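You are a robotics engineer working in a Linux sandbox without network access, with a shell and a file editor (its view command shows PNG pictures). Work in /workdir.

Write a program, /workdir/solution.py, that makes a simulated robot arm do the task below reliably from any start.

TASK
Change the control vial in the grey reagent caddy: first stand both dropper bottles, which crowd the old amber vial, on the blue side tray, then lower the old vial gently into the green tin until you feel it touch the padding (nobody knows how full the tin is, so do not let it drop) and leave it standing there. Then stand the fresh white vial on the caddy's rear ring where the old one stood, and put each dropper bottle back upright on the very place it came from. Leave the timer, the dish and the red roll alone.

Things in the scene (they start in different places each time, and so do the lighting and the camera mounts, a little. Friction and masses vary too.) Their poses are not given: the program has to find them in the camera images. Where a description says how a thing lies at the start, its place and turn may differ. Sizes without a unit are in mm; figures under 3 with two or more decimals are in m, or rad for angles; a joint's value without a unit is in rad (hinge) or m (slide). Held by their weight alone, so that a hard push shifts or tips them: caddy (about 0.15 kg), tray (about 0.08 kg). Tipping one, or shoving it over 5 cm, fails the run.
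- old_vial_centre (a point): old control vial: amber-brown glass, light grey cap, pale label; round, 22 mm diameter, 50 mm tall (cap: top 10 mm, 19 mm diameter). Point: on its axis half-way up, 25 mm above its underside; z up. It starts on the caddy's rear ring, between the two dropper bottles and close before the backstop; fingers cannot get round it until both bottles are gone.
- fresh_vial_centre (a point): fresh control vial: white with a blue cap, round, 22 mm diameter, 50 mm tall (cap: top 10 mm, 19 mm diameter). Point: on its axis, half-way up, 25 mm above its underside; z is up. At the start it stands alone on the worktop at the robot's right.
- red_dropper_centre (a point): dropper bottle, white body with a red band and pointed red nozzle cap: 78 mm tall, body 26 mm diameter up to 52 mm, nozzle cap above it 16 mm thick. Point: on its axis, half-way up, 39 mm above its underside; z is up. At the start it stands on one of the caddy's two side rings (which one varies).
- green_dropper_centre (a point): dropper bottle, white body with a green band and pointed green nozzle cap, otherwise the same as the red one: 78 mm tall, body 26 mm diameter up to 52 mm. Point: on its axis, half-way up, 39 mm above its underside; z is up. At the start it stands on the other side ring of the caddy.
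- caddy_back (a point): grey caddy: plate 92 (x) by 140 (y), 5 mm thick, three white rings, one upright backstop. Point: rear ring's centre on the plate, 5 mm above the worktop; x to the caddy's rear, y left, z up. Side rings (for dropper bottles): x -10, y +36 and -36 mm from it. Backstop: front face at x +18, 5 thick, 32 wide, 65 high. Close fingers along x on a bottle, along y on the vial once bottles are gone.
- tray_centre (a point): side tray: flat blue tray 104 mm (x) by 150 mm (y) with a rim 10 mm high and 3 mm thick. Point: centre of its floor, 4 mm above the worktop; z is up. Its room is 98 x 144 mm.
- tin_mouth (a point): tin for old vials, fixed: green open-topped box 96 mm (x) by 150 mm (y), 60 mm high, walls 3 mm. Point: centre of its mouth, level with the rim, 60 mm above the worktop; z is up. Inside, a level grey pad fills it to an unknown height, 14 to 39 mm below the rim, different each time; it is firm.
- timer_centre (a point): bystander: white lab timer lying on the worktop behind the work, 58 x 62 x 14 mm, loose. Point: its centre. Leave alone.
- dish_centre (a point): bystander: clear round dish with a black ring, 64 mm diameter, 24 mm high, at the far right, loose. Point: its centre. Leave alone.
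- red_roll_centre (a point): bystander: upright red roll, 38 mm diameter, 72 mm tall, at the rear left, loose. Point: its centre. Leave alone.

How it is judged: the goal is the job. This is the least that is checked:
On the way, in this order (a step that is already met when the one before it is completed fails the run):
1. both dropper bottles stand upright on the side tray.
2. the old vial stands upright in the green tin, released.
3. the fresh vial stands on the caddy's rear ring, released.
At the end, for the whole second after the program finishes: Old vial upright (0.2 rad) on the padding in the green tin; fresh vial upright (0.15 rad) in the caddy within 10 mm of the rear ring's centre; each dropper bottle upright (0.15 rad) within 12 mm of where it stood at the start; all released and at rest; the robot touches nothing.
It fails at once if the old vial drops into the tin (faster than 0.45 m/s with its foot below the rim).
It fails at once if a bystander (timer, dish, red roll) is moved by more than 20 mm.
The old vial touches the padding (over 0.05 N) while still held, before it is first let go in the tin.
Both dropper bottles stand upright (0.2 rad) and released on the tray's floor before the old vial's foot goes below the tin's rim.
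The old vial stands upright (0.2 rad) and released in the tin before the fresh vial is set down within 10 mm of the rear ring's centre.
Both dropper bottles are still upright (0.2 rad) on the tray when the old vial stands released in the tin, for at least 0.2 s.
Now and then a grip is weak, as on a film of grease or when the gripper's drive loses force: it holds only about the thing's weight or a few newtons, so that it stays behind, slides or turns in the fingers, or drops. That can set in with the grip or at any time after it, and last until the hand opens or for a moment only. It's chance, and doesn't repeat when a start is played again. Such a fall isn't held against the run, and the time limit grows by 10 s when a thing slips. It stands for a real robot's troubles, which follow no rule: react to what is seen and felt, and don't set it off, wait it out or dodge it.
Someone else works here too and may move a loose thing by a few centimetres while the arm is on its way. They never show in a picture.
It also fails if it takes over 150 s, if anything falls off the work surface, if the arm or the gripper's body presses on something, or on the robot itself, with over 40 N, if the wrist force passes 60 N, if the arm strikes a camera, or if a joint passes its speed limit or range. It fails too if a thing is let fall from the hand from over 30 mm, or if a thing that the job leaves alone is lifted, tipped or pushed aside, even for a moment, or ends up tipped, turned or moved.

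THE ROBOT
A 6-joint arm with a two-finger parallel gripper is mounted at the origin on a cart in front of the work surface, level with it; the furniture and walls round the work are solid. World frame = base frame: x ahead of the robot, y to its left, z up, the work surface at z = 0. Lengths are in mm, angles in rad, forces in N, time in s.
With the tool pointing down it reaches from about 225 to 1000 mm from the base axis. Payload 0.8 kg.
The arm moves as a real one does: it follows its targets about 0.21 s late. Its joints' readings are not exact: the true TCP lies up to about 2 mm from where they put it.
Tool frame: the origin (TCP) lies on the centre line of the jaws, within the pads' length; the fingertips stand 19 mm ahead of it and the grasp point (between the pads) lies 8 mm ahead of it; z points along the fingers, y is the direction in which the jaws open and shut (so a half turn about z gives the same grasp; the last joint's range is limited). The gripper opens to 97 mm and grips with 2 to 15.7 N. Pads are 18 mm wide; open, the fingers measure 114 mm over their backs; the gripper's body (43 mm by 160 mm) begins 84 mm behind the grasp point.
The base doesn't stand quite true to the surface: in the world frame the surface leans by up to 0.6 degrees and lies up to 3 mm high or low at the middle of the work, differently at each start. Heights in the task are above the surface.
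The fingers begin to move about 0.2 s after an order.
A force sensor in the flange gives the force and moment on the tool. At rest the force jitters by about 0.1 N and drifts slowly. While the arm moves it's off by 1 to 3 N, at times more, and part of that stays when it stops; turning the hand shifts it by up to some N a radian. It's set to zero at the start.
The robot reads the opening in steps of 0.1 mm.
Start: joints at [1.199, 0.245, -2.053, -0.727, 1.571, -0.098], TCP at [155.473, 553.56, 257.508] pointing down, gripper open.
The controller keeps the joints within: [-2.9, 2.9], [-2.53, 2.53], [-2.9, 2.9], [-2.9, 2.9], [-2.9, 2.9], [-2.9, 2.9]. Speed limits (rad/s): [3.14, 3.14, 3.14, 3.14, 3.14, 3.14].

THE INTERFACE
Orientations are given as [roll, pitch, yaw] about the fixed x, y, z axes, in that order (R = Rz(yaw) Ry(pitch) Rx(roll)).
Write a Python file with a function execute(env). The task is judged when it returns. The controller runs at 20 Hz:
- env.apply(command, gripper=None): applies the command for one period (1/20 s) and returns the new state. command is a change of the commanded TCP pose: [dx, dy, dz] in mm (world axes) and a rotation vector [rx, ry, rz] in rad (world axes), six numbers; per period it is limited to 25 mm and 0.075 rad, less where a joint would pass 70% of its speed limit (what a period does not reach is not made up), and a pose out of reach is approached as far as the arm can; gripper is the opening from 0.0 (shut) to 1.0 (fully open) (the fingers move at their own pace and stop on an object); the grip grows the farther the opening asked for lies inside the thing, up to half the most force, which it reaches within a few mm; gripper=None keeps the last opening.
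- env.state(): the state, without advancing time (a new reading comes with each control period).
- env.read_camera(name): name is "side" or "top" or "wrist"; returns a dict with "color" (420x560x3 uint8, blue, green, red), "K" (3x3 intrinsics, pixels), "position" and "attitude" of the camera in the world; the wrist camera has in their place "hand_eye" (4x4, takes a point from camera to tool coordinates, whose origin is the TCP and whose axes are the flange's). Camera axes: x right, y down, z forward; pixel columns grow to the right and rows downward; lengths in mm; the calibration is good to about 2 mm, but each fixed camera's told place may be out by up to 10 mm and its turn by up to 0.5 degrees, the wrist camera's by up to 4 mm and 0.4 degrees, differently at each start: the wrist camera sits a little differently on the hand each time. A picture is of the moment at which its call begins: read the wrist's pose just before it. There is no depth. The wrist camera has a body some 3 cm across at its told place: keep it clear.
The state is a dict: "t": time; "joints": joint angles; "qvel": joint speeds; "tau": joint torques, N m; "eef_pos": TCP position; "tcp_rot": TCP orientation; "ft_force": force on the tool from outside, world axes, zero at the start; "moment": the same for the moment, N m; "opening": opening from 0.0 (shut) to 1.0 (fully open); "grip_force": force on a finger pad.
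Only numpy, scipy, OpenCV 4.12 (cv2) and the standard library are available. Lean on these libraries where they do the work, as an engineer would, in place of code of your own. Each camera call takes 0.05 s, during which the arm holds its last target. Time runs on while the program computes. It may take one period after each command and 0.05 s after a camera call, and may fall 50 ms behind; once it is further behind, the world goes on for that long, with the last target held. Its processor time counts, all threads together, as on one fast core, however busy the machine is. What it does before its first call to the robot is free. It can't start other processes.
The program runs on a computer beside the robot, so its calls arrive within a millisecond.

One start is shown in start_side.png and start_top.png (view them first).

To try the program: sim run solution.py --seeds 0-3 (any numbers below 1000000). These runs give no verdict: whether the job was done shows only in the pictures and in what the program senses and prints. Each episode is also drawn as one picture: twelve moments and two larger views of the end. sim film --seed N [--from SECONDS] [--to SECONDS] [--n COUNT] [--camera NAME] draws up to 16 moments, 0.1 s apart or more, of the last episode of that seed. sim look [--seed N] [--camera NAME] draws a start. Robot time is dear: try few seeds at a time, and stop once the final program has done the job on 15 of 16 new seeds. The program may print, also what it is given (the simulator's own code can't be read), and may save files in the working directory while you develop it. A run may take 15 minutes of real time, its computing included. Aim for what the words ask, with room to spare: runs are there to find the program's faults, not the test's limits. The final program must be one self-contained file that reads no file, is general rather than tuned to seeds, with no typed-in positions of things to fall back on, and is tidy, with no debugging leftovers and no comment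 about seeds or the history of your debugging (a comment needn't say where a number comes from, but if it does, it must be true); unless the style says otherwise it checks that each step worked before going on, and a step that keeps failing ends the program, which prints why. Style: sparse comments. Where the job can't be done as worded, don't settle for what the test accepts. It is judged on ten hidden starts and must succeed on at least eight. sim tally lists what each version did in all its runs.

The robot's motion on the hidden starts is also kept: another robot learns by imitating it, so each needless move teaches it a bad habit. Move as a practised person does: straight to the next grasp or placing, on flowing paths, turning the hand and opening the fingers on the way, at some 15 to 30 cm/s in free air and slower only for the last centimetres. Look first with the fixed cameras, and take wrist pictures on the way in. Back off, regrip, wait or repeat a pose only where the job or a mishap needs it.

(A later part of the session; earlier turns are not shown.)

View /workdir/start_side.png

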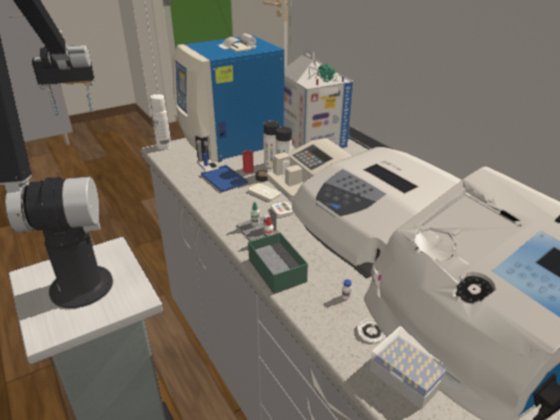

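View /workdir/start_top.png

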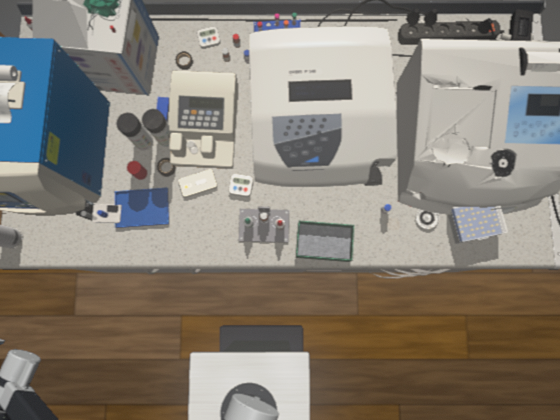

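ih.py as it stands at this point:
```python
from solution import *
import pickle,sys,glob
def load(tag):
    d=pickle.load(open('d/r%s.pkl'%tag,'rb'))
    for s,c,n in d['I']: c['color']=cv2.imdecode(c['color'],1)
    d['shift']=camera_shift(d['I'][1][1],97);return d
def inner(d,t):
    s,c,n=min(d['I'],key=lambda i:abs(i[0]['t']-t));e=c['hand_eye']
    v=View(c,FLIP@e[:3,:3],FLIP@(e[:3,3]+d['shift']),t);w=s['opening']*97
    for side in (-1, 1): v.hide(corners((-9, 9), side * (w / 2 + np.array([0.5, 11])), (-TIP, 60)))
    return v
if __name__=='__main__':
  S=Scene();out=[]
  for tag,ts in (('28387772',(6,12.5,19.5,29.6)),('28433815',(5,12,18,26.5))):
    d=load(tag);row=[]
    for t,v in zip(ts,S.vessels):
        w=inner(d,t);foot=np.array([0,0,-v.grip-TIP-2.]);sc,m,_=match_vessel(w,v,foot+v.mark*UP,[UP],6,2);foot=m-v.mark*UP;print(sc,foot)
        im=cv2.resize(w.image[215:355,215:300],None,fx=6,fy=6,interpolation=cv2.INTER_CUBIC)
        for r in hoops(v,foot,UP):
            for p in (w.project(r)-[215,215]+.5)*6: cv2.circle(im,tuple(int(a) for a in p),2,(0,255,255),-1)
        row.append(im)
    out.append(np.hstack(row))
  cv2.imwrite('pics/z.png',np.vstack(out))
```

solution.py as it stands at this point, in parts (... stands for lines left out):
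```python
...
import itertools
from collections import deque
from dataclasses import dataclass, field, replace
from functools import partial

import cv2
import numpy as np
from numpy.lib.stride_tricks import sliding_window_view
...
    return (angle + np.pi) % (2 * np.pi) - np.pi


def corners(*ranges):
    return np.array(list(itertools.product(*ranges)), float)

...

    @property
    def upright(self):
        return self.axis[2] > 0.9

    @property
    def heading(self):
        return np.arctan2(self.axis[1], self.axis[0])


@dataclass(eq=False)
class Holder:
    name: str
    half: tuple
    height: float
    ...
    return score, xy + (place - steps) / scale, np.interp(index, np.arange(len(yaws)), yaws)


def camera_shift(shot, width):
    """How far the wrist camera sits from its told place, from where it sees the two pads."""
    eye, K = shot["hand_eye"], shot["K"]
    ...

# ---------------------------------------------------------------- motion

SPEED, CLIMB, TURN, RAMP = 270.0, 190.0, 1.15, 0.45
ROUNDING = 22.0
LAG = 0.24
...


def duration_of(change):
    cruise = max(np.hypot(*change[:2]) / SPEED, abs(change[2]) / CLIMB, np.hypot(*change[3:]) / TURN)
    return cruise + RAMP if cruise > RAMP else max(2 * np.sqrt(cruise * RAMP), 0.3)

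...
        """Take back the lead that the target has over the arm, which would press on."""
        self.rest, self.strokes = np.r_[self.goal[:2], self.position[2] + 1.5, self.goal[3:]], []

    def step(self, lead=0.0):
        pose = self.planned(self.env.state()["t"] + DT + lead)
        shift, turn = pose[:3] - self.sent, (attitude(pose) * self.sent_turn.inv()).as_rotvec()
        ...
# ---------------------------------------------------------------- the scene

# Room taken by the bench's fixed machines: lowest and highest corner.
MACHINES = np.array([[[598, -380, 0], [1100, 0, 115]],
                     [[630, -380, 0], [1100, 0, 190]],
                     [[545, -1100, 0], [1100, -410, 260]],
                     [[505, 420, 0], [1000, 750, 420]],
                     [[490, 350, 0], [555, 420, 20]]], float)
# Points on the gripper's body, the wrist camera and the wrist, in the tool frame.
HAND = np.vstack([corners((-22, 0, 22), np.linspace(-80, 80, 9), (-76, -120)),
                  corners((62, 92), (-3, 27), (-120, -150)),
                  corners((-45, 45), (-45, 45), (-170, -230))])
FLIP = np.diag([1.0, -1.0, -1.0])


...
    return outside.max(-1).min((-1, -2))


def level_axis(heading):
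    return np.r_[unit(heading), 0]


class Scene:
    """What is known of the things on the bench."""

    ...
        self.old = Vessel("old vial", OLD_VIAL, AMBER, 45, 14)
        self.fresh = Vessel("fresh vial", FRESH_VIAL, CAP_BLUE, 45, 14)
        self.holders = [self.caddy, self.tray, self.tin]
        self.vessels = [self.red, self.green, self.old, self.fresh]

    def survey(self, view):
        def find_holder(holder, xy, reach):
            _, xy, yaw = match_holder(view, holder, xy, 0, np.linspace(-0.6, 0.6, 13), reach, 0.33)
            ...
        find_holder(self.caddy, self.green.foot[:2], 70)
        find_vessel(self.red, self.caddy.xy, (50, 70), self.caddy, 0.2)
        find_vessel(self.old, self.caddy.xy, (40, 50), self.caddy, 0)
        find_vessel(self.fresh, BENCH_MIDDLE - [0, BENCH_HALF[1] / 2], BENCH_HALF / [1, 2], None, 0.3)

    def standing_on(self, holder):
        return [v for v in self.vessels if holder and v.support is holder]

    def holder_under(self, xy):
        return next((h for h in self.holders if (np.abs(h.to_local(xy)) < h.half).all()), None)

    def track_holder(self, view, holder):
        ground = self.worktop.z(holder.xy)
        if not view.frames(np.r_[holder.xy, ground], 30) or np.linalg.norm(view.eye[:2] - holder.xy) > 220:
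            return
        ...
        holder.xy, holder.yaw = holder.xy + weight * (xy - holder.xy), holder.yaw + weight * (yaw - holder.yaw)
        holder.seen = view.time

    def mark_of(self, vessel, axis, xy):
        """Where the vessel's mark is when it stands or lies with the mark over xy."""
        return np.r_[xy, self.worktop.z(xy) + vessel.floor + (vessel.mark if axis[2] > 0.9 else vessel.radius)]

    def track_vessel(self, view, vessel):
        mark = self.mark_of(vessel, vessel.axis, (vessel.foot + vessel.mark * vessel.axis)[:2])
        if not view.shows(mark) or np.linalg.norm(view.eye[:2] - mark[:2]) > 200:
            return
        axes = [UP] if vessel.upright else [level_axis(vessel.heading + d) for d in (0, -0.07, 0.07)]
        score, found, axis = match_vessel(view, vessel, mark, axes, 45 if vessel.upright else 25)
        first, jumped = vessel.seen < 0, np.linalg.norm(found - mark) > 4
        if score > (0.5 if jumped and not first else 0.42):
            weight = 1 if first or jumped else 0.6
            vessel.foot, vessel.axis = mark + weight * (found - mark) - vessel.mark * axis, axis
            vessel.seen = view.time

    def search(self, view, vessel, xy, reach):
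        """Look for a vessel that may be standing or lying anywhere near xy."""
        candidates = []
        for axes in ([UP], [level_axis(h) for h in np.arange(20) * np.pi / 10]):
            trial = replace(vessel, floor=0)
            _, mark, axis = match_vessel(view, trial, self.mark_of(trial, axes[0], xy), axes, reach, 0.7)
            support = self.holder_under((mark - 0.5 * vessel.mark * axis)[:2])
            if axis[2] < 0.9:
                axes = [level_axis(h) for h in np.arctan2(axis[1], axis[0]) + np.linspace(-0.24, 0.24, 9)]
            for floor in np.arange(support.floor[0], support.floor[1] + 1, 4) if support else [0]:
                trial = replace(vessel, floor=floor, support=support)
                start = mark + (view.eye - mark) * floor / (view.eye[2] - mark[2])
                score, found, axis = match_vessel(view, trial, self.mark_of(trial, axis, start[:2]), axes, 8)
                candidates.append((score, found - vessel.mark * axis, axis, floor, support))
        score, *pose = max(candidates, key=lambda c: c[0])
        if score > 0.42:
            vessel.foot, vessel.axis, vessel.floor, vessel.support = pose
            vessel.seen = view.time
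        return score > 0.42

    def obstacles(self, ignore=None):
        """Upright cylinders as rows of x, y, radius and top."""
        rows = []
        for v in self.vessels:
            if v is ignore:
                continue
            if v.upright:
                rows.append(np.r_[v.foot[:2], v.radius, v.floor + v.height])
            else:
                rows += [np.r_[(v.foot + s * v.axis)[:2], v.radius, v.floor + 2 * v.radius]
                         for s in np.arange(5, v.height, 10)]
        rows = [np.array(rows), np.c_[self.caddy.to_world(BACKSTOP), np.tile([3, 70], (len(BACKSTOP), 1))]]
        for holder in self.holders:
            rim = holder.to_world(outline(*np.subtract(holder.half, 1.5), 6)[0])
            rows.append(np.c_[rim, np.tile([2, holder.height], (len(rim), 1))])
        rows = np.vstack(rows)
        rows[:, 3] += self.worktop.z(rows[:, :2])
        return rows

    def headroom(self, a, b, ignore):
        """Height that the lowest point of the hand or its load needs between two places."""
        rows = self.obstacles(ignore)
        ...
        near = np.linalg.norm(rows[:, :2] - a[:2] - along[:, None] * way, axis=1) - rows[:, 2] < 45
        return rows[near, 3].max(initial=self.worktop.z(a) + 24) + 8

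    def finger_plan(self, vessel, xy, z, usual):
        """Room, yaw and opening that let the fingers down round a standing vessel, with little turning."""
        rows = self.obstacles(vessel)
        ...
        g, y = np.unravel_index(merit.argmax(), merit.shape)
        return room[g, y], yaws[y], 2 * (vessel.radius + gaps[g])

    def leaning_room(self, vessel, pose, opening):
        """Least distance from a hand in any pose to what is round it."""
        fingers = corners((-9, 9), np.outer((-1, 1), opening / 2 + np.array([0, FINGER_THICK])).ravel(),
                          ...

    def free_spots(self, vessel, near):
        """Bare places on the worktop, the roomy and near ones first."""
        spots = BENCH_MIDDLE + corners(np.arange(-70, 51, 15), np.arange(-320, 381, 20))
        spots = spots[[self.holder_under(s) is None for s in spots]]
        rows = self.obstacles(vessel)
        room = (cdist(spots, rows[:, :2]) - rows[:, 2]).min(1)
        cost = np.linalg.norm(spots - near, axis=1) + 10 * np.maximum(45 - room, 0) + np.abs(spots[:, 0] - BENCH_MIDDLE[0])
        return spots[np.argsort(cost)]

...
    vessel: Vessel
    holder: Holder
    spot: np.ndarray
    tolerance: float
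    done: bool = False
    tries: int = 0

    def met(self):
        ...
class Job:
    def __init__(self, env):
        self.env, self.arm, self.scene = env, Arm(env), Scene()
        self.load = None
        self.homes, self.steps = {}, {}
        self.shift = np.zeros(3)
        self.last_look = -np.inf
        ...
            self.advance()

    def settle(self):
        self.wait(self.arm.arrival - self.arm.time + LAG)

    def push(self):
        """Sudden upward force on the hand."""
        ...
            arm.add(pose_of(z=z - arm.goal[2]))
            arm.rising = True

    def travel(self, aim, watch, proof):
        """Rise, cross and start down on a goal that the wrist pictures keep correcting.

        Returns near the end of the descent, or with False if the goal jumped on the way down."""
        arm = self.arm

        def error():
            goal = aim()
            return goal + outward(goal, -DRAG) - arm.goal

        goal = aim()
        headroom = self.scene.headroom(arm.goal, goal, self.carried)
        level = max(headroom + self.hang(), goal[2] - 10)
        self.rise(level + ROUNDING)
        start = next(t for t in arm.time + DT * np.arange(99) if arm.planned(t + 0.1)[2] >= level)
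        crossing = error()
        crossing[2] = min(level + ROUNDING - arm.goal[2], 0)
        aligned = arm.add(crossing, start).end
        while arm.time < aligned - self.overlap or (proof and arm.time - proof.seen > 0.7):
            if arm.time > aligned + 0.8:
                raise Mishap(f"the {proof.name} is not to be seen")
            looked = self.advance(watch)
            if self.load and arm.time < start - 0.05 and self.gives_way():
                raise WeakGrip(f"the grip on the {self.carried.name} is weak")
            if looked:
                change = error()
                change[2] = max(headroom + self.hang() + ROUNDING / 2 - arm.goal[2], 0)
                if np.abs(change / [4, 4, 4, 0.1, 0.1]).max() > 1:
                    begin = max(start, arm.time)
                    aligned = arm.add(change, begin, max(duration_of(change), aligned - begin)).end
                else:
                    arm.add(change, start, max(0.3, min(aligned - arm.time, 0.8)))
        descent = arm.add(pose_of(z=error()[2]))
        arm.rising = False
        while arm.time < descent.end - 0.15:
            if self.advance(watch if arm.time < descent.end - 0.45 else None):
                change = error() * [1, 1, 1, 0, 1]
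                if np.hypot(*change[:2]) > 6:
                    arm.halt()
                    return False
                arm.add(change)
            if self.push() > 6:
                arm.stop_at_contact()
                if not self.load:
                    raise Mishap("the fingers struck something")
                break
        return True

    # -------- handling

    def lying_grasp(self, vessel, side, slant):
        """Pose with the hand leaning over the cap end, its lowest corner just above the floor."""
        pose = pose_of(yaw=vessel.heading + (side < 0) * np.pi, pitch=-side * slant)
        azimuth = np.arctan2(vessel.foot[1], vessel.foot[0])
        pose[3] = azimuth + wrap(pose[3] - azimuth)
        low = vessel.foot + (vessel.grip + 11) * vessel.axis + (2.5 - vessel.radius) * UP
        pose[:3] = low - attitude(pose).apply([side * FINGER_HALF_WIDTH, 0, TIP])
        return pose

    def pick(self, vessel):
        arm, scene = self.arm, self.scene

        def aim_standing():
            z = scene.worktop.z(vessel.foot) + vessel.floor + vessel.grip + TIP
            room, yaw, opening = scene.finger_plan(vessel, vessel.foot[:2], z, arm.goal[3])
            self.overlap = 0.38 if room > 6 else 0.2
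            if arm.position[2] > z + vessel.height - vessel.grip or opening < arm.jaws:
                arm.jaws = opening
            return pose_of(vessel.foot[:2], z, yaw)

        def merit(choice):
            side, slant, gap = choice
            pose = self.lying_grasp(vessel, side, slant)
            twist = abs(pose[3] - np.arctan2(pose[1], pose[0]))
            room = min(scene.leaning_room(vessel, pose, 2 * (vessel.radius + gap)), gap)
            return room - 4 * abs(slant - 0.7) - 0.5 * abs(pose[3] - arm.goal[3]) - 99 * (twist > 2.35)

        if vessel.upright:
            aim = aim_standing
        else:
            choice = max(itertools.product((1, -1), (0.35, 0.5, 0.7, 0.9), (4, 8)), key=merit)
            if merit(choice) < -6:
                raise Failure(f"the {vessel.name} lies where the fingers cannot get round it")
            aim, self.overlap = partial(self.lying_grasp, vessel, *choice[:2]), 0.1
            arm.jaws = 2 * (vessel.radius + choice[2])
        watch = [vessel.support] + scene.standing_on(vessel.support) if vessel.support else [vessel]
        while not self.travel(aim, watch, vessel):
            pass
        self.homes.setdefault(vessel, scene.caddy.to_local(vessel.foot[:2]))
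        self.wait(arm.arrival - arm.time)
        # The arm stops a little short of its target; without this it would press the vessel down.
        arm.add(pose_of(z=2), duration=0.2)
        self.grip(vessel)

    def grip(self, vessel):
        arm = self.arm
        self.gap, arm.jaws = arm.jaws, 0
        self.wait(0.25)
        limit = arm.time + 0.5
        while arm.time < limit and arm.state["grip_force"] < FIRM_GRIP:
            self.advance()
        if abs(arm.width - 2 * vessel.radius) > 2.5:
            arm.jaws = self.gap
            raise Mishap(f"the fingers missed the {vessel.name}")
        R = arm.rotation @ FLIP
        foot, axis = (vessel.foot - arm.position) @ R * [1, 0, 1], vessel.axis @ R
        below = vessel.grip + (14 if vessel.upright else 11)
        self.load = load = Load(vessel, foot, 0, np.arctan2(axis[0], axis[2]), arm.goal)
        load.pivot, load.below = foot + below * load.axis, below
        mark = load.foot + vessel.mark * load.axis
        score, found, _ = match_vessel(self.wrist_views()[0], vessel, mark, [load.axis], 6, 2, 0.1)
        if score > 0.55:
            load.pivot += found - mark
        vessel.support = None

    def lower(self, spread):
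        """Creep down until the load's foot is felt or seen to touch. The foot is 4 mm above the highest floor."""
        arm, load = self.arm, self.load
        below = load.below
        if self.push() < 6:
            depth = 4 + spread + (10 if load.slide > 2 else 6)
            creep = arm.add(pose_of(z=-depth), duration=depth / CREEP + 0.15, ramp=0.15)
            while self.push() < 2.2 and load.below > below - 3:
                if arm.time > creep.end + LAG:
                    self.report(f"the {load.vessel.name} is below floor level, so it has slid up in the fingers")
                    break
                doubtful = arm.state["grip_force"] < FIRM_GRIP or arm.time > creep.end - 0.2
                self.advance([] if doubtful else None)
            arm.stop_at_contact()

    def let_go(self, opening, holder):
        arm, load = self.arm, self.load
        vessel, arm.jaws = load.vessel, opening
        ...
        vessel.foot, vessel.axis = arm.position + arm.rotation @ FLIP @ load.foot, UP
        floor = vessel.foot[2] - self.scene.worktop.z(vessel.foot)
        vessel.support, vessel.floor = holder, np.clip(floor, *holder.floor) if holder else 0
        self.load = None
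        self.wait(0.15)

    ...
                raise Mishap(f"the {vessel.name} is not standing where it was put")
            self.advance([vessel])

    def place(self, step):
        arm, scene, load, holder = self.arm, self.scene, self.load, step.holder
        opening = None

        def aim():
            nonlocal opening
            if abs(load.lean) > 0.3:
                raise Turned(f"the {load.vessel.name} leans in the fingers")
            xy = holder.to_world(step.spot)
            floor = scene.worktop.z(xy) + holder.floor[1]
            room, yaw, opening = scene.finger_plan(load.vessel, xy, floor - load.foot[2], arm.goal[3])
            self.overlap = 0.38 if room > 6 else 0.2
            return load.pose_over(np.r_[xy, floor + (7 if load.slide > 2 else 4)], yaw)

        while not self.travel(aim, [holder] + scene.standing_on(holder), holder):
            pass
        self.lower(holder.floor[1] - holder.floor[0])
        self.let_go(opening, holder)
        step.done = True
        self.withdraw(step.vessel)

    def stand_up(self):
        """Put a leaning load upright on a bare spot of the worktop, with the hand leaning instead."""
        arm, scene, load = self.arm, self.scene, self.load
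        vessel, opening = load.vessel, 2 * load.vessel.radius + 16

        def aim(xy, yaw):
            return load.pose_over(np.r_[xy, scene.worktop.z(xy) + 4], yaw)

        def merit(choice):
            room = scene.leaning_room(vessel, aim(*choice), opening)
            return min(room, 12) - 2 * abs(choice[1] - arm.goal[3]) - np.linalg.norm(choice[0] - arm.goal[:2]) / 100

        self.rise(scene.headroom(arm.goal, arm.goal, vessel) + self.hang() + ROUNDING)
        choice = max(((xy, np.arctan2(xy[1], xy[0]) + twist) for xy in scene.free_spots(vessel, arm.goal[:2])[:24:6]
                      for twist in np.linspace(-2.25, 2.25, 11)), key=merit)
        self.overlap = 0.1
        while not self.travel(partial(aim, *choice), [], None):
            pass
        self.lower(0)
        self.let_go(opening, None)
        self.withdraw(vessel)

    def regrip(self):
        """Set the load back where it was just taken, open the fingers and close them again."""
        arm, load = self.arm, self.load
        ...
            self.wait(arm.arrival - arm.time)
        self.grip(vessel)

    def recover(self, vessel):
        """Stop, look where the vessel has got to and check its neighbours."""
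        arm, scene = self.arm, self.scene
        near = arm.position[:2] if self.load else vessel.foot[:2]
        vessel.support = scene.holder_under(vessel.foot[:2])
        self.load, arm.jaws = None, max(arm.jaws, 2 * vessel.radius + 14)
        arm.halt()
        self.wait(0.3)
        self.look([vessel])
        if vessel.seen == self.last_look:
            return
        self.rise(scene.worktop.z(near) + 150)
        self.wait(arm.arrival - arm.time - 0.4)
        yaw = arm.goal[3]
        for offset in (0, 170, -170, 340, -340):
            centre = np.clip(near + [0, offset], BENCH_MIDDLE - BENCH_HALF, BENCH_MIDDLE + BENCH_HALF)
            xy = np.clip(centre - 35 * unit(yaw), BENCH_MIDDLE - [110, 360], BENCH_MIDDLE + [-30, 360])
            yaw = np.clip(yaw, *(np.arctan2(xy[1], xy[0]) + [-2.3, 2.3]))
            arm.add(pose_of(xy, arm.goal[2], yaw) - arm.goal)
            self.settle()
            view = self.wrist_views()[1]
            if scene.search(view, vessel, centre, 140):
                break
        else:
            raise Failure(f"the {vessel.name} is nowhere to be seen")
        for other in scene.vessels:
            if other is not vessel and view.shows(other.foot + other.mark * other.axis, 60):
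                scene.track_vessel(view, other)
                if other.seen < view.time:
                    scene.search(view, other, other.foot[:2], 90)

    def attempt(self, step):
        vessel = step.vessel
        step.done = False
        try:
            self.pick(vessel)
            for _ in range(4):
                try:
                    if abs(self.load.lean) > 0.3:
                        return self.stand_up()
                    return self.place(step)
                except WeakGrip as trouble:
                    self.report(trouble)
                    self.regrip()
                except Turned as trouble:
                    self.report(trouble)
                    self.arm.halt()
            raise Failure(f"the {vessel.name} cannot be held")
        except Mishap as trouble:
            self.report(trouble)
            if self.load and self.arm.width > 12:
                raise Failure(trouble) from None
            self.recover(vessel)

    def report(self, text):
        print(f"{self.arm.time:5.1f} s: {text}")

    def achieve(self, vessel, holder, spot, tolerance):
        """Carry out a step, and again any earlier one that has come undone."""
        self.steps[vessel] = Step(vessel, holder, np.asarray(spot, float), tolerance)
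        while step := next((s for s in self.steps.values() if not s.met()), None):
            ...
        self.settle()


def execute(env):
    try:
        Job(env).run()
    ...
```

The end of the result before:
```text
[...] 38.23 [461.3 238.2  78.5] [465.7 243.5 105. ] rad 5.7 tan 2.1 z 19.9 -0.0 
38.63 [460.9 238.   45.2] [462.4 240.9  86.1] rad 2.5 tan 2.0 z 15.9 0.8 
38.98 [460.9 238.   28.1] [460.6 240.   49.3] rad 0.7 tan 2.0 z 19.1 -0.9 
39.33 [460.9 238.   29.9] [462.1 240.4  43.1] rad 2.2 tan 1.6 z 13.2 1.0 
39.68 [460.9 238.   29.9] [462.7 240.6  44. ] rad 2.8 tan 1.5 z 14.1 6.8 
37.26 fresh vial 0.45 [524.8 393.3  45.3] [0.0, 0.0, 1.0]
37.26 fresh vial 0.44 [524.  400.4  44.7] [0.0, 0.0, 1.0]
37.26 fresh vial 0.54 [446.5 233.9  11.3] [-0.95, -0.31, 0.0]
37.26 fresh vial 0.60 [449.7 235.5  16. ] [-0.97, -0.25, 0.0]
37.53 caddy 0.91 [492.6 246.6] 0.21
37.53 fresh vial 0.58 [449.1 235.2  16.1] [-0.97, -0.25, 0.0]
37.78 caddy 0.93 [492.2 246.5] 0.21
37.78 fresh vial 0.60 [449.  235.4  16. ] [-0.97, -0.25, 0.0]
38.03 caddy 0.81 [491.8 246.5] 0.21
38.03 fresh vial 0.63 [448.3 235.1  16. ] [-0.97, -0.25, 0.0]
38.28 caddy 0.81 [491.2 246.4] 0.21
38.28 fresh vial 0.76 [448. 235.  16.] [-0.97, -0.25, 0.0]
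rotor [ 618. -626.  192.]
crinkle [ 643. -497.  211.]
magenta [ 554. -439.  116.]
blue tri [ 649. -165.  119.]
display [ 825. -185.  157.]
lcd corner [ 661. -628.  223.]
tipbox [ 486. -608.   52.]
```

```bash
cd /workdir; python3 - <<'E'
s=open('p1.py').read()
def rep(a,b):
    global s
    assert s.count(a)==1,a
    s=s.replace(a,b)
def cut(a,b,new):
    global s
    assert s.count(a)==1,a
    i=s.index(a);j=s.index(b,i);s=s[:i]+new+s[j:]
rep("return self.axis[2] > 0.9\n","return self.axis[2] > 0.98\n")
rep('''        return np.arctan2(self.axis[1], self.axis[0])
''','''        return np.arctan2(self.axis[1], self.axis[0])

    @property
    def elevation(self):
        return np.arcsin(self.axis[2])
''')
rep("\n# Colours","ROLL = [(0, 19, TINT), (72, 19, None)]\n\n# Colours")
rep("def corners(",'''def axis_of(heading, elevation):
    return np.r_[np.cos(elevation) * unit(heading), np.sin(elevation)]


def corners(''')
rep("def camera_shift(",'''def triangulate(views, points):
    """The point nearest to the rays from each view through its point."""
    rays = [(p - v.eye) / np.linalg.norm(p - v.eye) for v, p in zip(views, points)]
    across = [np.eye(3) - np.outer(r, r) for r in rays]
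    return np.linalg.solve(sum(across), sum(a @ v.eye for a, v in zip(across, views)))


def match_pose(views, vessel, near, reach):
    """Score, mark point and axis of a vessel in any attitude, from two views."""
    def fit(axis):
        return np.mean([match_vessel(v, vessel, mark, [axis], 2, scale)[0] for v in views])

    axes = [UP] + [axis_of(h, e) for h in np.arange(16) * np.pi / 8 for e in (-0.5, 0, 0.5, 1)]
    _, mark, axis = max((match_vessel(v, vessel, near, axes[:1] + axes[2::4] + axes[4::8], reach, 0.6) for v in views),
                        key=lambda found: found[0])
    for slack, spread, scale in ((30, 0, 1), (8, 0.2, 1.3), (4, 0.08, 1.8)):
        mark = triangulate(views, [match_vessel(v, vessel, mark, [axis], slack)[1] for v in views])
        if not -10 < mark[2] < 140:
            return 0, mark, axis
        if spread:
            heading, elevation = np.arctan2(axis[1], axis[0]), np.arcsin(axis[2])
            axes = [UP] + [axis_of(heading + h, elevation + e) for h, e in corners((-1, 0, 1), (-1, 0, 1)) * spread]
        axis = max(axes, key=fit)
    return fit(axis), mark, axis


def find_dish(view, centre, reach):
    """The dish is known by its black ring."""
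    patch = Patch(view, np.r_[centre, 15], reach + 30, 0.5)
    radius = np.hypot(*np.mgrid[-14:15, -14:15]) / patch.scale
    ring = np.float32((radius < 11) | (radius > 19))
    score, place = peak(cv2.matchTemplate(patch.brightness(), ring, cv2.TM_CCOEFF_NORMED))
    return score, patch.world(place[None] + 14)[0, :2]


def camera_shift(''')
open('p1.py','w').write(s)

s=open('p2.py').read()
rep("SPEED, CLIMB, TURN, RAMP = 270.0, 190.0, 1.15, 0.45","SPEED, CLIMB, TURN, TILT, RAMP = 270.0, 190.0, 1.15, 0.55, 0.45")
rep("np.hypot(*change[3:]) / TURN)","abs(change[3]) / TURN + abs(change[4]) / TILT)")
rep('''    def step(self''','''    def resync(self):
        """At rest: make good any motion that the controller has left out."""
        if np.linalg.norm(self.position - self.sent) > 4:
            self.sent, self.sent_turn = self.position.copy(), Rotation.from_matrix(self.rotation)

    def step(self''')
cut("MACHINES = ","# Points on",'''MACHINES = np.array([[[598, -380, 0], [1100, 0, 115]],
                     [[635, -380, 0], [1100, 0, 165]],
                     [[515, -1100, 0], [1100, -500, 135]],
                     [[535, -1100, 0], [1100, -410, 170]],
                     [[575, -1100, 0], [1100, -410, 205]],
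                     [[610, -1100, 0], [1100, -410, 245]],
                     [[505, 420, 0], [1000, 750, 420]],
                     [[490, 350, 0], [555, 420, 20]],
                     [[430, -700, 0], [560, -540, 65]]], float)
''')
cut("def level_axis","class Scene",'''def hand_points(poses):
    poses = np.atleast_2d(poses)
    turns = Rotation.from_euler("ZXY", np.c_[poses[:, 3], np.full(len(poses), np.pi), poses[:, 4]]).as_matrix()
    return HAND @ turns.transpose(0, 2, 1) + poses[:, None, :3]


''')
rep('''HAND = np.vstack([corners((-22, 0, 22), np.linspace(-80, 80, 9), (-76, -120)),''','''HAND = np.vstack([corners((-22, 22), np.linspace(-80, 80, 7), [-76]), corners((-22, 22), (-80, 0, 80), [-125]),''')
rep('''        self.vessels = [self.red, self.green, self.old, self.fresh]
''','''        self.vessels = [self.red, self.green, self.old, self.fresh]
        self.bystanders = []
''')
rep('''None, 0.3)

''','''None, 0.3)
        score, xy = find_dish(view, BENCH_MIDDLE - [0, BENCH_HALF[1] * 0.7], BENCH_HALF * [0.8, 0.4])
        if score > 0.45:
            self.bystanders.append(np.r_[xy, 36, 24])
        roll = Vessel("red roll", ROLL, RED, 72, 0)
        score, top, _ = match_vessel(view, roll, np.r_[BENCH_MIDDLE + BENCH_HALF * [1, 0.7], 72], [UP], 100, 0.5)
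        if score > 0.45:
            self.bystanders.append(np.r_[top[:2], 25, 72])

''')
cut("    def mark_of(","    def headroom(",'''    def track_vessel(self, view, vessel):
        if vessel.upright:
            vessel.foot[2] = self.worktop.z(vessel.foot) + vessel.floor
        mark = vessel.foot + vessel.mark * vessel.axis
        if not view.shows(mark) or np.linalg.norm(view.eye[:2] - mark[:2]) > 200:
            return
        axes = [UP] if vessel.upright else [axis_of(vessel.heading + d, vessel.elevation) for d in (0, -0.07, 0.07)]
        score, found, axis = match_vessel(view, vessel, mark, axes, 45 if vessel.upright else 25)
        first, jumped = vessel.seen < 0, np.linalg.norm(found - mark) > 4
        if score > (0.5 if jumped and not first else 0.42):
            weight = 1 if first or jumped else 0.6
            vessel.foot, vessel.axis = mark + weight * (found - mark) - vessel.mark * axis, axis
            vessel.seen = view.time

    def search(self, views, vessel, xy, reach):
        """Look for a vessel that may be standing, lying or leaning anywhere near xy."""
        score, mark, axis = match_pose(views, vessel, np.r_[xy, 35], reach)
        if score < 0.48:
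            return False
        vessel.axis = UP if axis[2] > 0.96 else axis
        vessel.foot = mark - vessel.mark * vessel.axis
        vessel.support = self.holder_under((vessel.foot + 25 * vessel.axis)[:2])
        ground = self.worktop.z(vessel.foot)
        floors = vessel.support.floor if vessel.support else (0, 0)
        vessel.floor = np.clip(vessel.foot[2] - ground, *floors)
        if not vessel.upright:
            vessel.foot[2] += max(ground + floors[0] + vessel.radius - (vessel.foot + 25 * axis)[2], 0)
        vessel.seen = views[-1].time
        return True

    def obstacles(self, ignore=None):
        """Upright cylinders as rows of x, y, radius and top."""
        rows = list(self.bystanders)
        for v in self.vessels:
            if v is ignore:
                continue
            if v.upright:
                rows.append(np.r_[v.foot[:2], v.radius, v.floor + v.height])
            else:
                spine = v.foot + np.arange(5, v.height, 10)[:, None] * v.axis
                rows += [np.r_[p[:2], v.radius, p[2] + v.radius] for p in spine]
        rows = [np.array(rows), np.c_[self.caddy.to_world(BACKSTOP), np.tile([3, 70], (len(BACKSTOP), 1))]]
        for holder in self.holders:
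            rim = holder.to_world(outline(*np.subtract(holder.half, 1.5), 6)[0])
            rows.append(np.c_[rim, np.tile([2, holder.height], (len(rim), 1))])
        rows = np.vstack(rows)
        rows[:, 3] += self.worktop.z(rows[:, :2])
        return rows

''')
cut("    def finger_plan(","    def leaning_room(",'''    def finger_plan(self, vessel, foot, usual, pitches=(0,)):
        """The way to put the fingers round a standing vessel with most room and little turning."""
        rows = self.obstacles(vessel)
        rows = rows[(rows[:, 3] > foot[2] + vessel.grip - 5) & (np.hypot(*(rows[:, :2] - foot[:2]).T) < 85)]
        yaws = usual + np.arange(-60, 61) * 0.07
        yaws, pitch = corners(yaws[np.abs(yaws - np.arctan2(foot[1], foot[0])) < 2.6], pitches).T
        gaps = np.arange(3, 9)
        back = (rows[:, 3] - foot[2] - vessel.grip) * np.tan(pitch)[:, None]
        ahead = unit(yaws) @ (rows[:, :2] - foot[:2]).T
        across = np.abs(ahead + back / 2) - np.abs(back / 2) - FINGER_HALF_WIDTH - 6 * np.abs(pitch)[:, None]
        along = np.abs(unit(yaws + np.pi / 2) @ (rows[:, :2] - foot[:2]).T) - vessel.radius - FINGER_THICK
        clear = np.hypot(np.maximum(across, 0), np.maximum(along - gaps[:, None, None], 0)) - rows[:, 2]
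        room = np.minimum(clear.min(-1, initial=99), gaps[:, None])
        # The vessel's axis passes through the pads 7 mm behind the fingertips.
        poses = np.c_[foot[:2] - (TIP - 7) * np.sin(pitch)[:, None] * unit(yaws),
                      foot[2] + vessel.grip + 7 + (TIP - 7) * np.cos(pitch), yaws, pitch]
        machines = machine_clearance(hand_points(poses))
        merit = (room - np.maximum(5 - room, 0) - 2 * np.abs(yaws - usual) - 8 * np.abs(pitch)
                 - 0.15 * np.maximum(15 - machines, 0) - 2 * np.maximum(3 - machines, 0))
        g, y = np.unravel_index(merit.argmax(), merit.shape)
        return Grasp(poses[y], 2 * (vessel.radius + gaps[g]), min(room[g, y], machines[y] + 3))

''')
rep("class Scene:",'''class Grasp(NamedTuple):
    pose: np.ndarray
    opening: float
    room: float


class Scene:''')
rep('''np.linalg.norm(spots - near, axis=1) + 10 * np.maximum(45 - room, 0) + np.abs(spots[:, 0] - BENCH_MIDDLE[0])''','''np.linalg.norm(spots - near, axis=1) + 10 * np.maximum(50 - room, 0)''')
rep("np.arange(-70, 51, 15), np.arange(-320, 381, 20)","np.arange(-60, 46, 15), np.arange(-320, 361, 20)")
# job
rep('''        self.wait(self.arm.arrival - self.arm.time + LAG)
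''','''        self.wait(self.arm.arrival - self.arm.time + 1.5 * LAG)
        self.arm.resync()
''')
cut("    def travel(","    def grip(",'''    def travel(self, aim, watch, proof):
        """Go to a goal from above, starting again if it jumps or the load meets something on the way down."""
        if not any(self.swoop(aim, watch, proof) for _ in range(3)):
            raise Mishap("the hand does not get down to its goal")

    def swoop(self, aim, watch, proof):
        """Rise, cross and descend while wrist pictures correct the goal. Returns just before the end."""
        arm = self.arm

        def error():
            pose = aim().pose
            return pose + outward(pose, -DRAG) - arm.goal

        goal = aim()
        headroom = self.scene.headroom(arm.goal, goal.pose, self.carried)
        level = max(headroom + self.hang(), goal.pose[2] - 10)
        route = np.linspace(arm.goal, goal.pose, 12)[1:-1]
        for route[:, 2] in level + ROUNDING + 10 * np.arange(12):
            if machine_clearance(hand_points(route)).min() > 5:
                level = route[0, 2] - ROUNDING
                break
        self.rise(level + ROUNDING)
        start = next(t for t in arm.time + DT * np.arange(99) if arm.planned(t + 0.1)[2] >= level)
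        crossing = error()
        crossing[2] = min(level + ROUNDING - arm.goal[2], 0)
        aligned = arm.add(crossing, start).end
        overlap = 0.38 if goal.room > 6 else 0.2
        while arm.time < aligned - overlap or (proof and arm.time - proof.seen > 0.7):
            if arm.time > aligned + 0.8:
                raise Mishap(f"the {proof.name} is not to be seen")
            looked = self.advance(watch)
            if self.load and arm.time < start - 0.05 and self.gives_way():
                raise WeakGrip(f"the grip on the {self.carried.name} is weak")
            if looked:
                change = error()
                change[2] = max(headroom + self.hang() + ROUNDING / 2 - arm.goal[2], 0)
                if np.abs(change / [4, 4, 4, 0.1, 0.1]).max() > 1:
                    begin = max(start, arm.time)
                    aligned = arm.add(change, begin, max(duration_of(change), aligned - begin)).end
                else:
                    arm.add(change, start, np.clip(aligned - arm.time, 0.3, 0.8))
        if abs(crossing[4]) > 0.55:
            self.settle()
        descent = arm.add(pose_of(z=error()[2]))
        arm.rising = False
        while arm.time < descent.end - 0.15:
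            if self.advance(watch if arm.time < descent.end - 0.45 else None):
                change = error()
                if np.hypot(*change[:2]) > 6 or abs(change[3]) > 0.15:
                    arm.halt()
                    return False
                arm.add(change)
            if self.push() > 6:
                arm.stop_at_contact()
                if not self.load:
                    raise Mishap("the fingers struck something")
                self.look([])
                return arm.position[2] < aim().pose[2] + 3
        return True

    # -------- handling

    def fallen_grasp(self, vessel, side, slant, gap):
        """The hand leans over the cap end, its lowest corner just above the vessel's underside."""
        azimuth = np.arctan2(vessel.foot[1], vessel.foot[0])
        pose = pose_of(yaw=azimuth + wrap(vessel.heading + (side < 0) * np.pi - azimuth), pitch=-side * slant)
        low = vessel.foot + (vessel.grip + 11) * vessel.axis + (3 - vessel.radius) * UP
        pose[:3] = low - attitude(pose).apply([side * FINGER_HALF_WIDTH, 0, TIP])
        opening = 2 * (vessel.radius + gap)
        room = min(self.scene.leaning_room(vessel, pose, opening), gap, 6)
        return Grasp(pose, opening, room if abs(pose[3] - azimuth) < 2.35 else -99)

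    def standing_grasp(self, vessel, usual):
        foot = np.r_[vessel.foot[:2], self.scene.worktop.z(vessel.foot) + vessel.floor]
        return self.scene.finger_plan(vessel, foot, usual, (0,) if vessel.support else (0, 0.25, 0.45))

    def placing(self, step, usual, lean=0.0):
        xy = step.holder.to_world(step.spot)
        foot = np.r_[xy, self.scene.worktop.z(xy) + step.holder.floor[1]]
        return foot, self.scene.finger_plan(step.vessel, foot, usual, (lean,))

    def pick(self, step):
        arm, scene, vessel = self.arm, self.scene, step.vessel
        # Where the hand is free to turn, half the turn for the next move is made on this one.
        yaw = (arm.goal[3] + self.placing(step, arm.goal[3])[1].pose[3]) / 2

        def aim_standing():
            nonlocal yaw
            grasp = self.standing_grasp(vessel, yaw)
            yaw = grasp.pose[3]
            if arm.position[2] > vessel.foot[2] + vessel.height + TIP or not arm.rising:
                arm.jaws = grasp.opening
            return grasp

        def merit(choice):
            grasp = self.fallen_grasp(vessel, *choice)
            left = np.pi / 2 - vessel.elevation - choice[1]
            return (grasp.room + choice[2] / 20 - 3 * abs(left - choice[1]) - 0.5 * abs(grasp.pose[3] - arm.goal[3])
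                    - 99 * (left > 1.25))

        if vessel.upright:
            aim = aim_standing
        else:
            choice = max(itertools.product((1, -1), (0.15, 0.35, 0.55, 0.75, 0.95), (3, 5, 8)), key=merit)
            aim = partial(self.fallen_grasp, vessel, *choice)
            if aim().room < -3:
                raise Failure(f"the {vessel.name} lies where the fingers cannot get round it")
            arm.jaws = aim().opening
        self.travel(aim, [vessel.support] + scene.standing_on(vessel.support) if vessel.support else [vessel], vessel)
        self.homes.setdefault(vessel, scene.caddy.to_local(vessel.foot[:2]))
        self.wait(arm.arrival - arm.time)
        # The arm stops a little short of its target; without this it would press the vessel down.
        arm.add(pose_of(z=2), duration=0.2)
        self.grip(vessel)

''')
cut("    def lower(","    def let_go",'''    def lower(self, spread):
        """Creep down from just above the highest floor until the load's foot is felt or seen to touch."""
        arm, load = self.arm, self.load
        below = load.below
        depth = spread + (16 if load.slide > 2 else 10)
        if self.push() < 4:
            creep = arm.add(pose_of(z=-depth), duration=depth / CREEP + 0.15, ramp=0.15)
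            while self.push() < 2.2 and load.below > below - 3:
                if arm.time > creep.end + LAG:
                    self.report(f"no touch felt: the {load.vessel.name} has been pushed up between the fingers")
                    break
                doubtful = arm.state["grip_force"] < FIRM_GRIP or arm.time > creep.end - 0.2
                self.advance([] if doubtful else None)
            arm.stop_at_contact()

''')
cut("    def place(","    def regrip",'''    def place(self, step):
        arm, scene, load, holder = self.arm, self.scene, self.load, step.holder
        yaw, grasp = arm.goal[3], None
        if step.following and step.following.upright:
            yaw = (yaw + self.standing_grasp(step.following, yaw).pose[3]) / 2

        def aim():
            nonlocal yaw, grasp
            foot, grasp = self.placing(step, yaw, load.lean)
            if abs(load.lean) > (0.55 if grasp.room > 3 else 0.2):
                raise Turned(f"the {load.vessel.name} leans in the fingers")
            yaw = grasp.pose[3]
            return grasp._replace(pose=load.pose_over(foot + (7 if load.slide > 2 else 4) * UP, yaw))

        self.travel(aim, [holder] + scene.standing_on(holder), holder)
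        self.lower(holder.floor[1] - holder.floor[0])
        self.let_go(grasp.opening, holder)
        step.done = True
        self.withdraw(step.vessel)

    def stand_up(self):
        """Put a leaning load upright on a bare spot of the worktop, with the hand leaning instead."""
        arm, scene, load = self.arm, self.scene, self.load
        vessel, opening = load.vessel, 2 * load.vessel.radius + 16

        def aim(xy, yaw):
            pose = load.pose_over(np.r_[xy, scene.worktop.z(xy) + 7], yaw)
            return Grasp(pose, opening, scene.leaning_room(vessel, pose, opening))

        def merit(choice):
            xy, yaw = choice
            return min(aim(xy, yaw).room, 12) - 2 * abs(yaw - arm.goal[3]) - np.linalg.norm(xy - arm.goal[:2]) / 100

        choice = max(((xy, np.arctan2(xy[1], xy[0]) + twist) for xy in scene.free_spots(vessel, arm.goal[:2])[:30:5]
                      for twist in np.linspace(-2.25, 2.25, 11)), key=merit)
        self.travel(partial(aim, *choice), [], None)
        self.lower(6)
        self.let_go(opening, None)
        self.withdraw(vessel)

''')
cut("    def recover(","    def report(",'''    def recover(self, vessel):
        """Stop, look from two sides where the vessel has got to, and check its neighbours."""
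        arm, scene = self.arm, self.scene
        dropped = self.load is not None
        near = arm.position[:2] if dropped else vessel.foot[:2]
        vessel.support = scene.holder_under(vessel.foot[:2])
        self.load, arm.jaws = None, max(arm.jaws, 2 * vessel.radius + 14)
        arm.halt()
        self.wait(0.3)
        if dropped and vessel.upright:
            self.look([vessel])
            if vessel.seen == self.last_look:
                return
        self.rise(scene.worktop.z(near) + 150)
        self.wait(arm.arrival - arm.time - 0.4)
        for offset in (0, 0, 170, -170, 340, -340):
            centre = np.clip(near + [0, offset], BENCH_MIDDLE - BENCH_HALF, BENCH_MIDDLE + BENCH_HALF)
            yaw = np.clip(arm.goal[3], *(np.arctan2(centre[1], centre[0]) + [-2.2, 2.2]))
            middle = np.clip(centre - 55 * unit(yaw), BENCH_MIDDLE - [130, 340], BENCH_MIDDLE + [-30, 320])
            stations = [middle + side * unit(yaw + np.pi / 2) for side in (-45, 45)]
            views = []
            for xy in sorted(stations, key=lambda p: np.linalg.norm(p - arm.goal[:2])):
                arm.add(pose_of(xy, arm.goal[2], yaw) - arm.goal)
                self.settle()
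                views.append(self.wrist_views()[1])
            if scene.search(views, vessel, centre, 130):
                break
        else:
            raise Failure(f"the {vessel.name} is nowhere to be seen")
        for other in scene.vessels:
            if other is not vessel and all(v.shows(other.foot + other.mark * other.axis, 40) for v in views):
                scene.track_vessel(views[1], other)
                if other.seen < views[1].time:
                    scene.search(views, other, other.foot[:2], 90)

    def attempt(self, step):
        vessel = step.vessel
        step.done = False
        try:
            self.pick(step)
            for _ in range(5):
                try:
                    try:
                        return self.place(step)
                    except Turned as trouble:
                        self.report(trouble)
                        self.arm.halt()
                        return self.stand_up()
                except WeakGrip as trouble:
                    self.report(trouble)
                    self.regrip()
            raise Failure(f"the grip on the {vessel.name} stays weak")
        except Mishap as trouble:
            self.report(trouble)
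            if self.load and self.arm.width > 12:
                raise Failure(trouble) from None
            self.recover(vessel)

''')
rep("    tolerance: float\n","    tolerance: float\n    following: Vessel            # what is to be picked up next\n")
cut("    def achieve(","def execute",'''    def achieve(self, vessel, holder, spot, tolerance, following):
        """Carry out a step, and again any earlier one that has come undone."""
        self.steps[vessel] = Step(vessel, holder, np.asarray(spot, float), tolerance, following)
        while step := next((s for s in self.steps.values() if not s.met()), None):
            step.tries += 1
            if step.tries > 6:
                raise Failure(f"the {step.vessel.name} does not get to the {step.holder.name}")
            self.attempt(step)
        self.report(f"the {vessel.name} stands at the {holder.name}")

    def run(self):
        arm, scene = self.arm, self.scene
        caddy, tray = scene.caddy, scene.tray
        scene.survey(self.top_view())
        self.shift = camera_shift(self.env.read_camera("wrist"), arm.width)
        arm.state = self.env.state()

        # The bottle with more room goes first, to the far end of the tray, and comes back last.
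        first, second = sorted((scene.red, scene.green),
                               key=lambda b: (-min(self.standing_grasp(b, arm.goal[3]).room, 6), -b.foot[1]))
        far = 28 * np.sign(tray.xy[1] - caddy.xy[1])
        middle = -18 if machine_clearance(np.r_[tray.to_world([0, 28]), 10][None]) < 50 else 0
        self.achieve(first, tray, (0, middle + far), 65, second)
        self.achieve(second, tray, (0, middle - far), 65, scene.old)
        self.achieve(scene.old, scene.tin, (0, 0), 65, scene.fresh)
        self.achieve(scene.fresh, caddy, REAR_RING, 6.5, None)
        self.achieve(second, caddy, self.homes[second], 7.5, None)
        self.achieve(first, caddy, self.homes[first], 7.5, None)
        self.wait(arm.arrival - arm.time + LAG)


''')
rep('''        self.load = None
        self.wait(0.15)''','''        if holder and holder.floor[1] - holder.floor[0] > 6:
            holder.floor = (vessel.floor - 3, vessel.floor + 3)
        self.load = None
        self.wait(0.15)''')
rep("        self.load = None\n        self.homes","        self.load, self.gap = None, STROKE\n        self.homes")
open('p2.py','w').write(s)
s=open('p1.py').read()
rep("from functools import partial\n","from functools import partial\nfrom typing import NamedTuple\n")
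open('p1.py','w').write(s)
E
cat p1.py p2.py > solution.py; cat > t3.py <<'E'
from ih import *
import time
np.set_printoptions(precision=2,suppress=True,linewidth=200)
def outer(d,t):
    s,c,n=min(d['I'],key=lambda i:abs(i[0]['t']-t));v=inner(d,t);R=Rotation.from_euler('xyz',s['tcp_rot']).as_matrix()@FLIP
    v.R,v.eye=R@v.R,s['eef_pos']+R@v.eye;return v
S=Scene()
for tag,ts,v,xy in (('29232390',(7.76,11.6),S.red,(490,100)),('29232390',(8.45,11.6),S.red,(490,100)),('29262983',(28.47,30.06),S.fresh,(490,-220)),('29262983',(35.61,37.26),S.fresh,(490,250)),('29283168',(25,26.12),S.fresh,(490,-200))):
    d=load(tag);V=[outer(d,t) for t in ts];t=time.process_time();print(V[0].eye,V[1].eye,match_pose(V,v,np.r_[xy,35],130),time.process_time()-t)
for f in sorted(glob.glob('d/r*.pkl')):
    d=load(f[3:-4]);c=d['I'][0][1];v=View(c,Rotation.from_euler('xyz',c['attitude']).as_matrix(),c['position'],0);S=Scene();S.survey(v);print(f,S.fresh.foot,S.bystanders)
for p in ((495,-495),(525,-505),(520,-440),(465,-437),(535,-330),(540,-390),(430,-480),(470,-520)):
    S.bystanders=[];t=time.process_time();print(p,S.finger_plan(S.fresh,np.r_[p,0.],0.3,(0,.25,.45)),time.process_time()-t)
E
OMP_NUM_THREADS=1 python3 t3.py
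```

```text
[489.38 200.15 283.29] [480.33  81.74 281.7 ] (np.float64(0.6945498287677765), array([501.73, 129.35,  78.26]), array([0.07, 0.87, 0.48])) 0.9018560349999999
[496.07 205.14 260.63] [480.33  81.74 281.7 ] (np.float64(0.7233433723449707), array([501.47, 129.46,  78.31]), array([0.07, 0.87, 0.48])) 0.7999084579999998
[ 588.17 -153.26  308.84] [ 561.1  -241.78  293.68] (np.float64(0.6578320562839508), array([ 504.71, -275.22,   72.05]), array([0.12, 0.03, 0.99])) 0.6528570359999999
[587.39 254.96 256.46] [541.88 251.58 285.76] (np.float64(0.6208316385746002), array([448.11, 236.09,  16.66]), array([-0.93, -0.26,  0.28])) 0.6891542999999998
[600.08 -52.14 275.05] [ 535.76 -116.5   287.31] (np.float64(0.586693674325943), array([ 514.27, -112.91,   15.62]), array([-0.45,  0.89, -0.08])) 0.695227965
d/r28059860.pkl [ 458.51 -419.      0.  ] [array([ 502.3 , -493.29,   36.  ,   24.  ]), array([614.13, 316.62,  25.  ,  72.  ])]
d/r28067489.pkl [ 537.38 -329.78    0.  ] [array([ 527.47, -479.95,   36.  ,   24.  ]), array([656.25, 337.51,  25.  ,  72.  ])]
d/r28370310.pkl [ 429.56 -468.03    0.  ] [array([ 522.54, -506.11,   36.  ,   24.  ]), array([627.05, 317.91,  25.  ,  72.  ])]
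d/r28381485.pkl [ 458.51 -419.      0.  ] [array([ 502.3 , -493.29,   36.  ,   24.  ]), array([614.13, 316.62,  25.  ,  72.  ])]
d/r28387772.pkl [ 537.38 -329.78    0.  ] [array([ 527.47, -479.95,   36.  ,   24.  ]), array([656.25, 337.51,  25.  ,  72.  ])]
d/r28433815.pkl [ 456.57 -435.58    0.  ] [array([ 520.78, -490.11,   36.  ,   24.  ]), array([613.51, 373.71,  25.  ,  72.  ])]
d/r28736545.pkl [ 429.56 -468.03    0.  ] [array([ 522.54, -506.11,   36.  ,   24.  ]), array([627.05, 317.91,  25.  ,  72.  ])]
d/r28757623.pkl [ 458.93 -342.59    0.  ] [array([ 506.21, -502.46,   36.  ,   24.  ]), array([643.62, 308.26,  25.  ,  72.  ])]
d/r28757709.pkl [ 533.75 -247.05    0.  ] [array([ 492.28, -517.05,   36.  ,   24.  ]), array([645.26, 310.72,  25.  ,  72.  ])]
d/r28759439.pkl [ 522.26 -372.88    0.  ] [array([ 494.57, -476.34,   36.  ,   24.  ]), array([620.37, 331.7 ,  25.  ,  72.  ])]
d/r28850732.pkl [ 411.18 -446.7     0.  ] [array([ 476.25, -495.61,   36.  ,   24.  ]), array([627.97, 326.59,  25.  ,  72.  ])]
d/r28858721.pkl [ 417.02 -334.58    0.  ] [array([ 446.44, -462.72,   36.  ,   24.  ]), array([638.13, 315.22,  25.  ,  72.  ])]
d/r28921860.pkl [ 436.82 -408.95    0.  ] [array([ 459.63, -512.33,   36.  ,   24.  ]), array([633.67, 304.43,  25.  ,  72.  ])]
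d/r28941867.pkl [ 452.03 -395.03    0.  ] [array([ 528.35, -463.72,   36.  ,   24.  ]), array([628.7 , 308.59,  25.  ,  72.  ])]
d/r29232390.pkl [ 398.05 -403.18    0.  ] [array([ 526.86, -491.13,   36.  ,   24.  ]), array([617.38, 348.08,  25.  ,  72.  ])]
d/r29262983.pkl [ 502.18 -378.94    0.  ] [array([ 489.16, -484.38,   36.  ,   24.  ]), array([606.16, 340.66,  25.  ,  72.  ])]
d/r29283168.pkl [ 564.71 -337.74    0.  ] [array([ 516.75, -485.88,   36.  ,   24.  ]), array([670.17, 344.02,  25.  ,  72.  ])]
(495, -495) Grasp(pose=array([ 489.78, -495.1 ,   31.81,    0.02,    0.45]), opening=np.int64(38), room=np.float64(8.0)) 0.004750662999999378
(525, -505) Grasp(pose=array([ 519.79, -504.74,   31.81,   -0.05,    0.45]), opening=np.int64(38), room=np.float64(8.0)) 0.004511192999999025
(520, -440) Grasp(pose=array([ 514.78, -440.1 ,   31.81,    0.02,    0.45]), opening=np.int64(38), room=np.float64(8.0)) 0.004439214000001357
(465, -437) Grasp(pose=array([ 465.  , -437.  ,   33.  ,    0.65,    0.  ]), opening=np.int64(38), room=np.float64(7.071243973037554)) 0.004389022999999881
(535, -330) Grasp(pose=array([ 535. , -330. ,   33. ,   -0.4,    0. ]), opening=np.int64(38), room=np.float64(8.0)) 0.004754273999999725
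(540, -390) Grasp(pose=array([ 535.52, -387.32,   31.81,   -0.54,    0.45]), opening=np.int64(38), room=np.float64(8.0)) 0.004636243999998513
(430, -480) Grasp(pose=array([ 430.  , -480.  ,   33.  ,    0.65,    0.  ]), opening=np.int64(38), room=np.float64(8.0)) 0.004376312999999854
(470, -520) Grasp(pose=array([ 465.01, -521.54,   31.81,    0.3 ,    0.45]), opening=np.int64(38), room=np.float64(8.0)) 0.0042979729999998995
```

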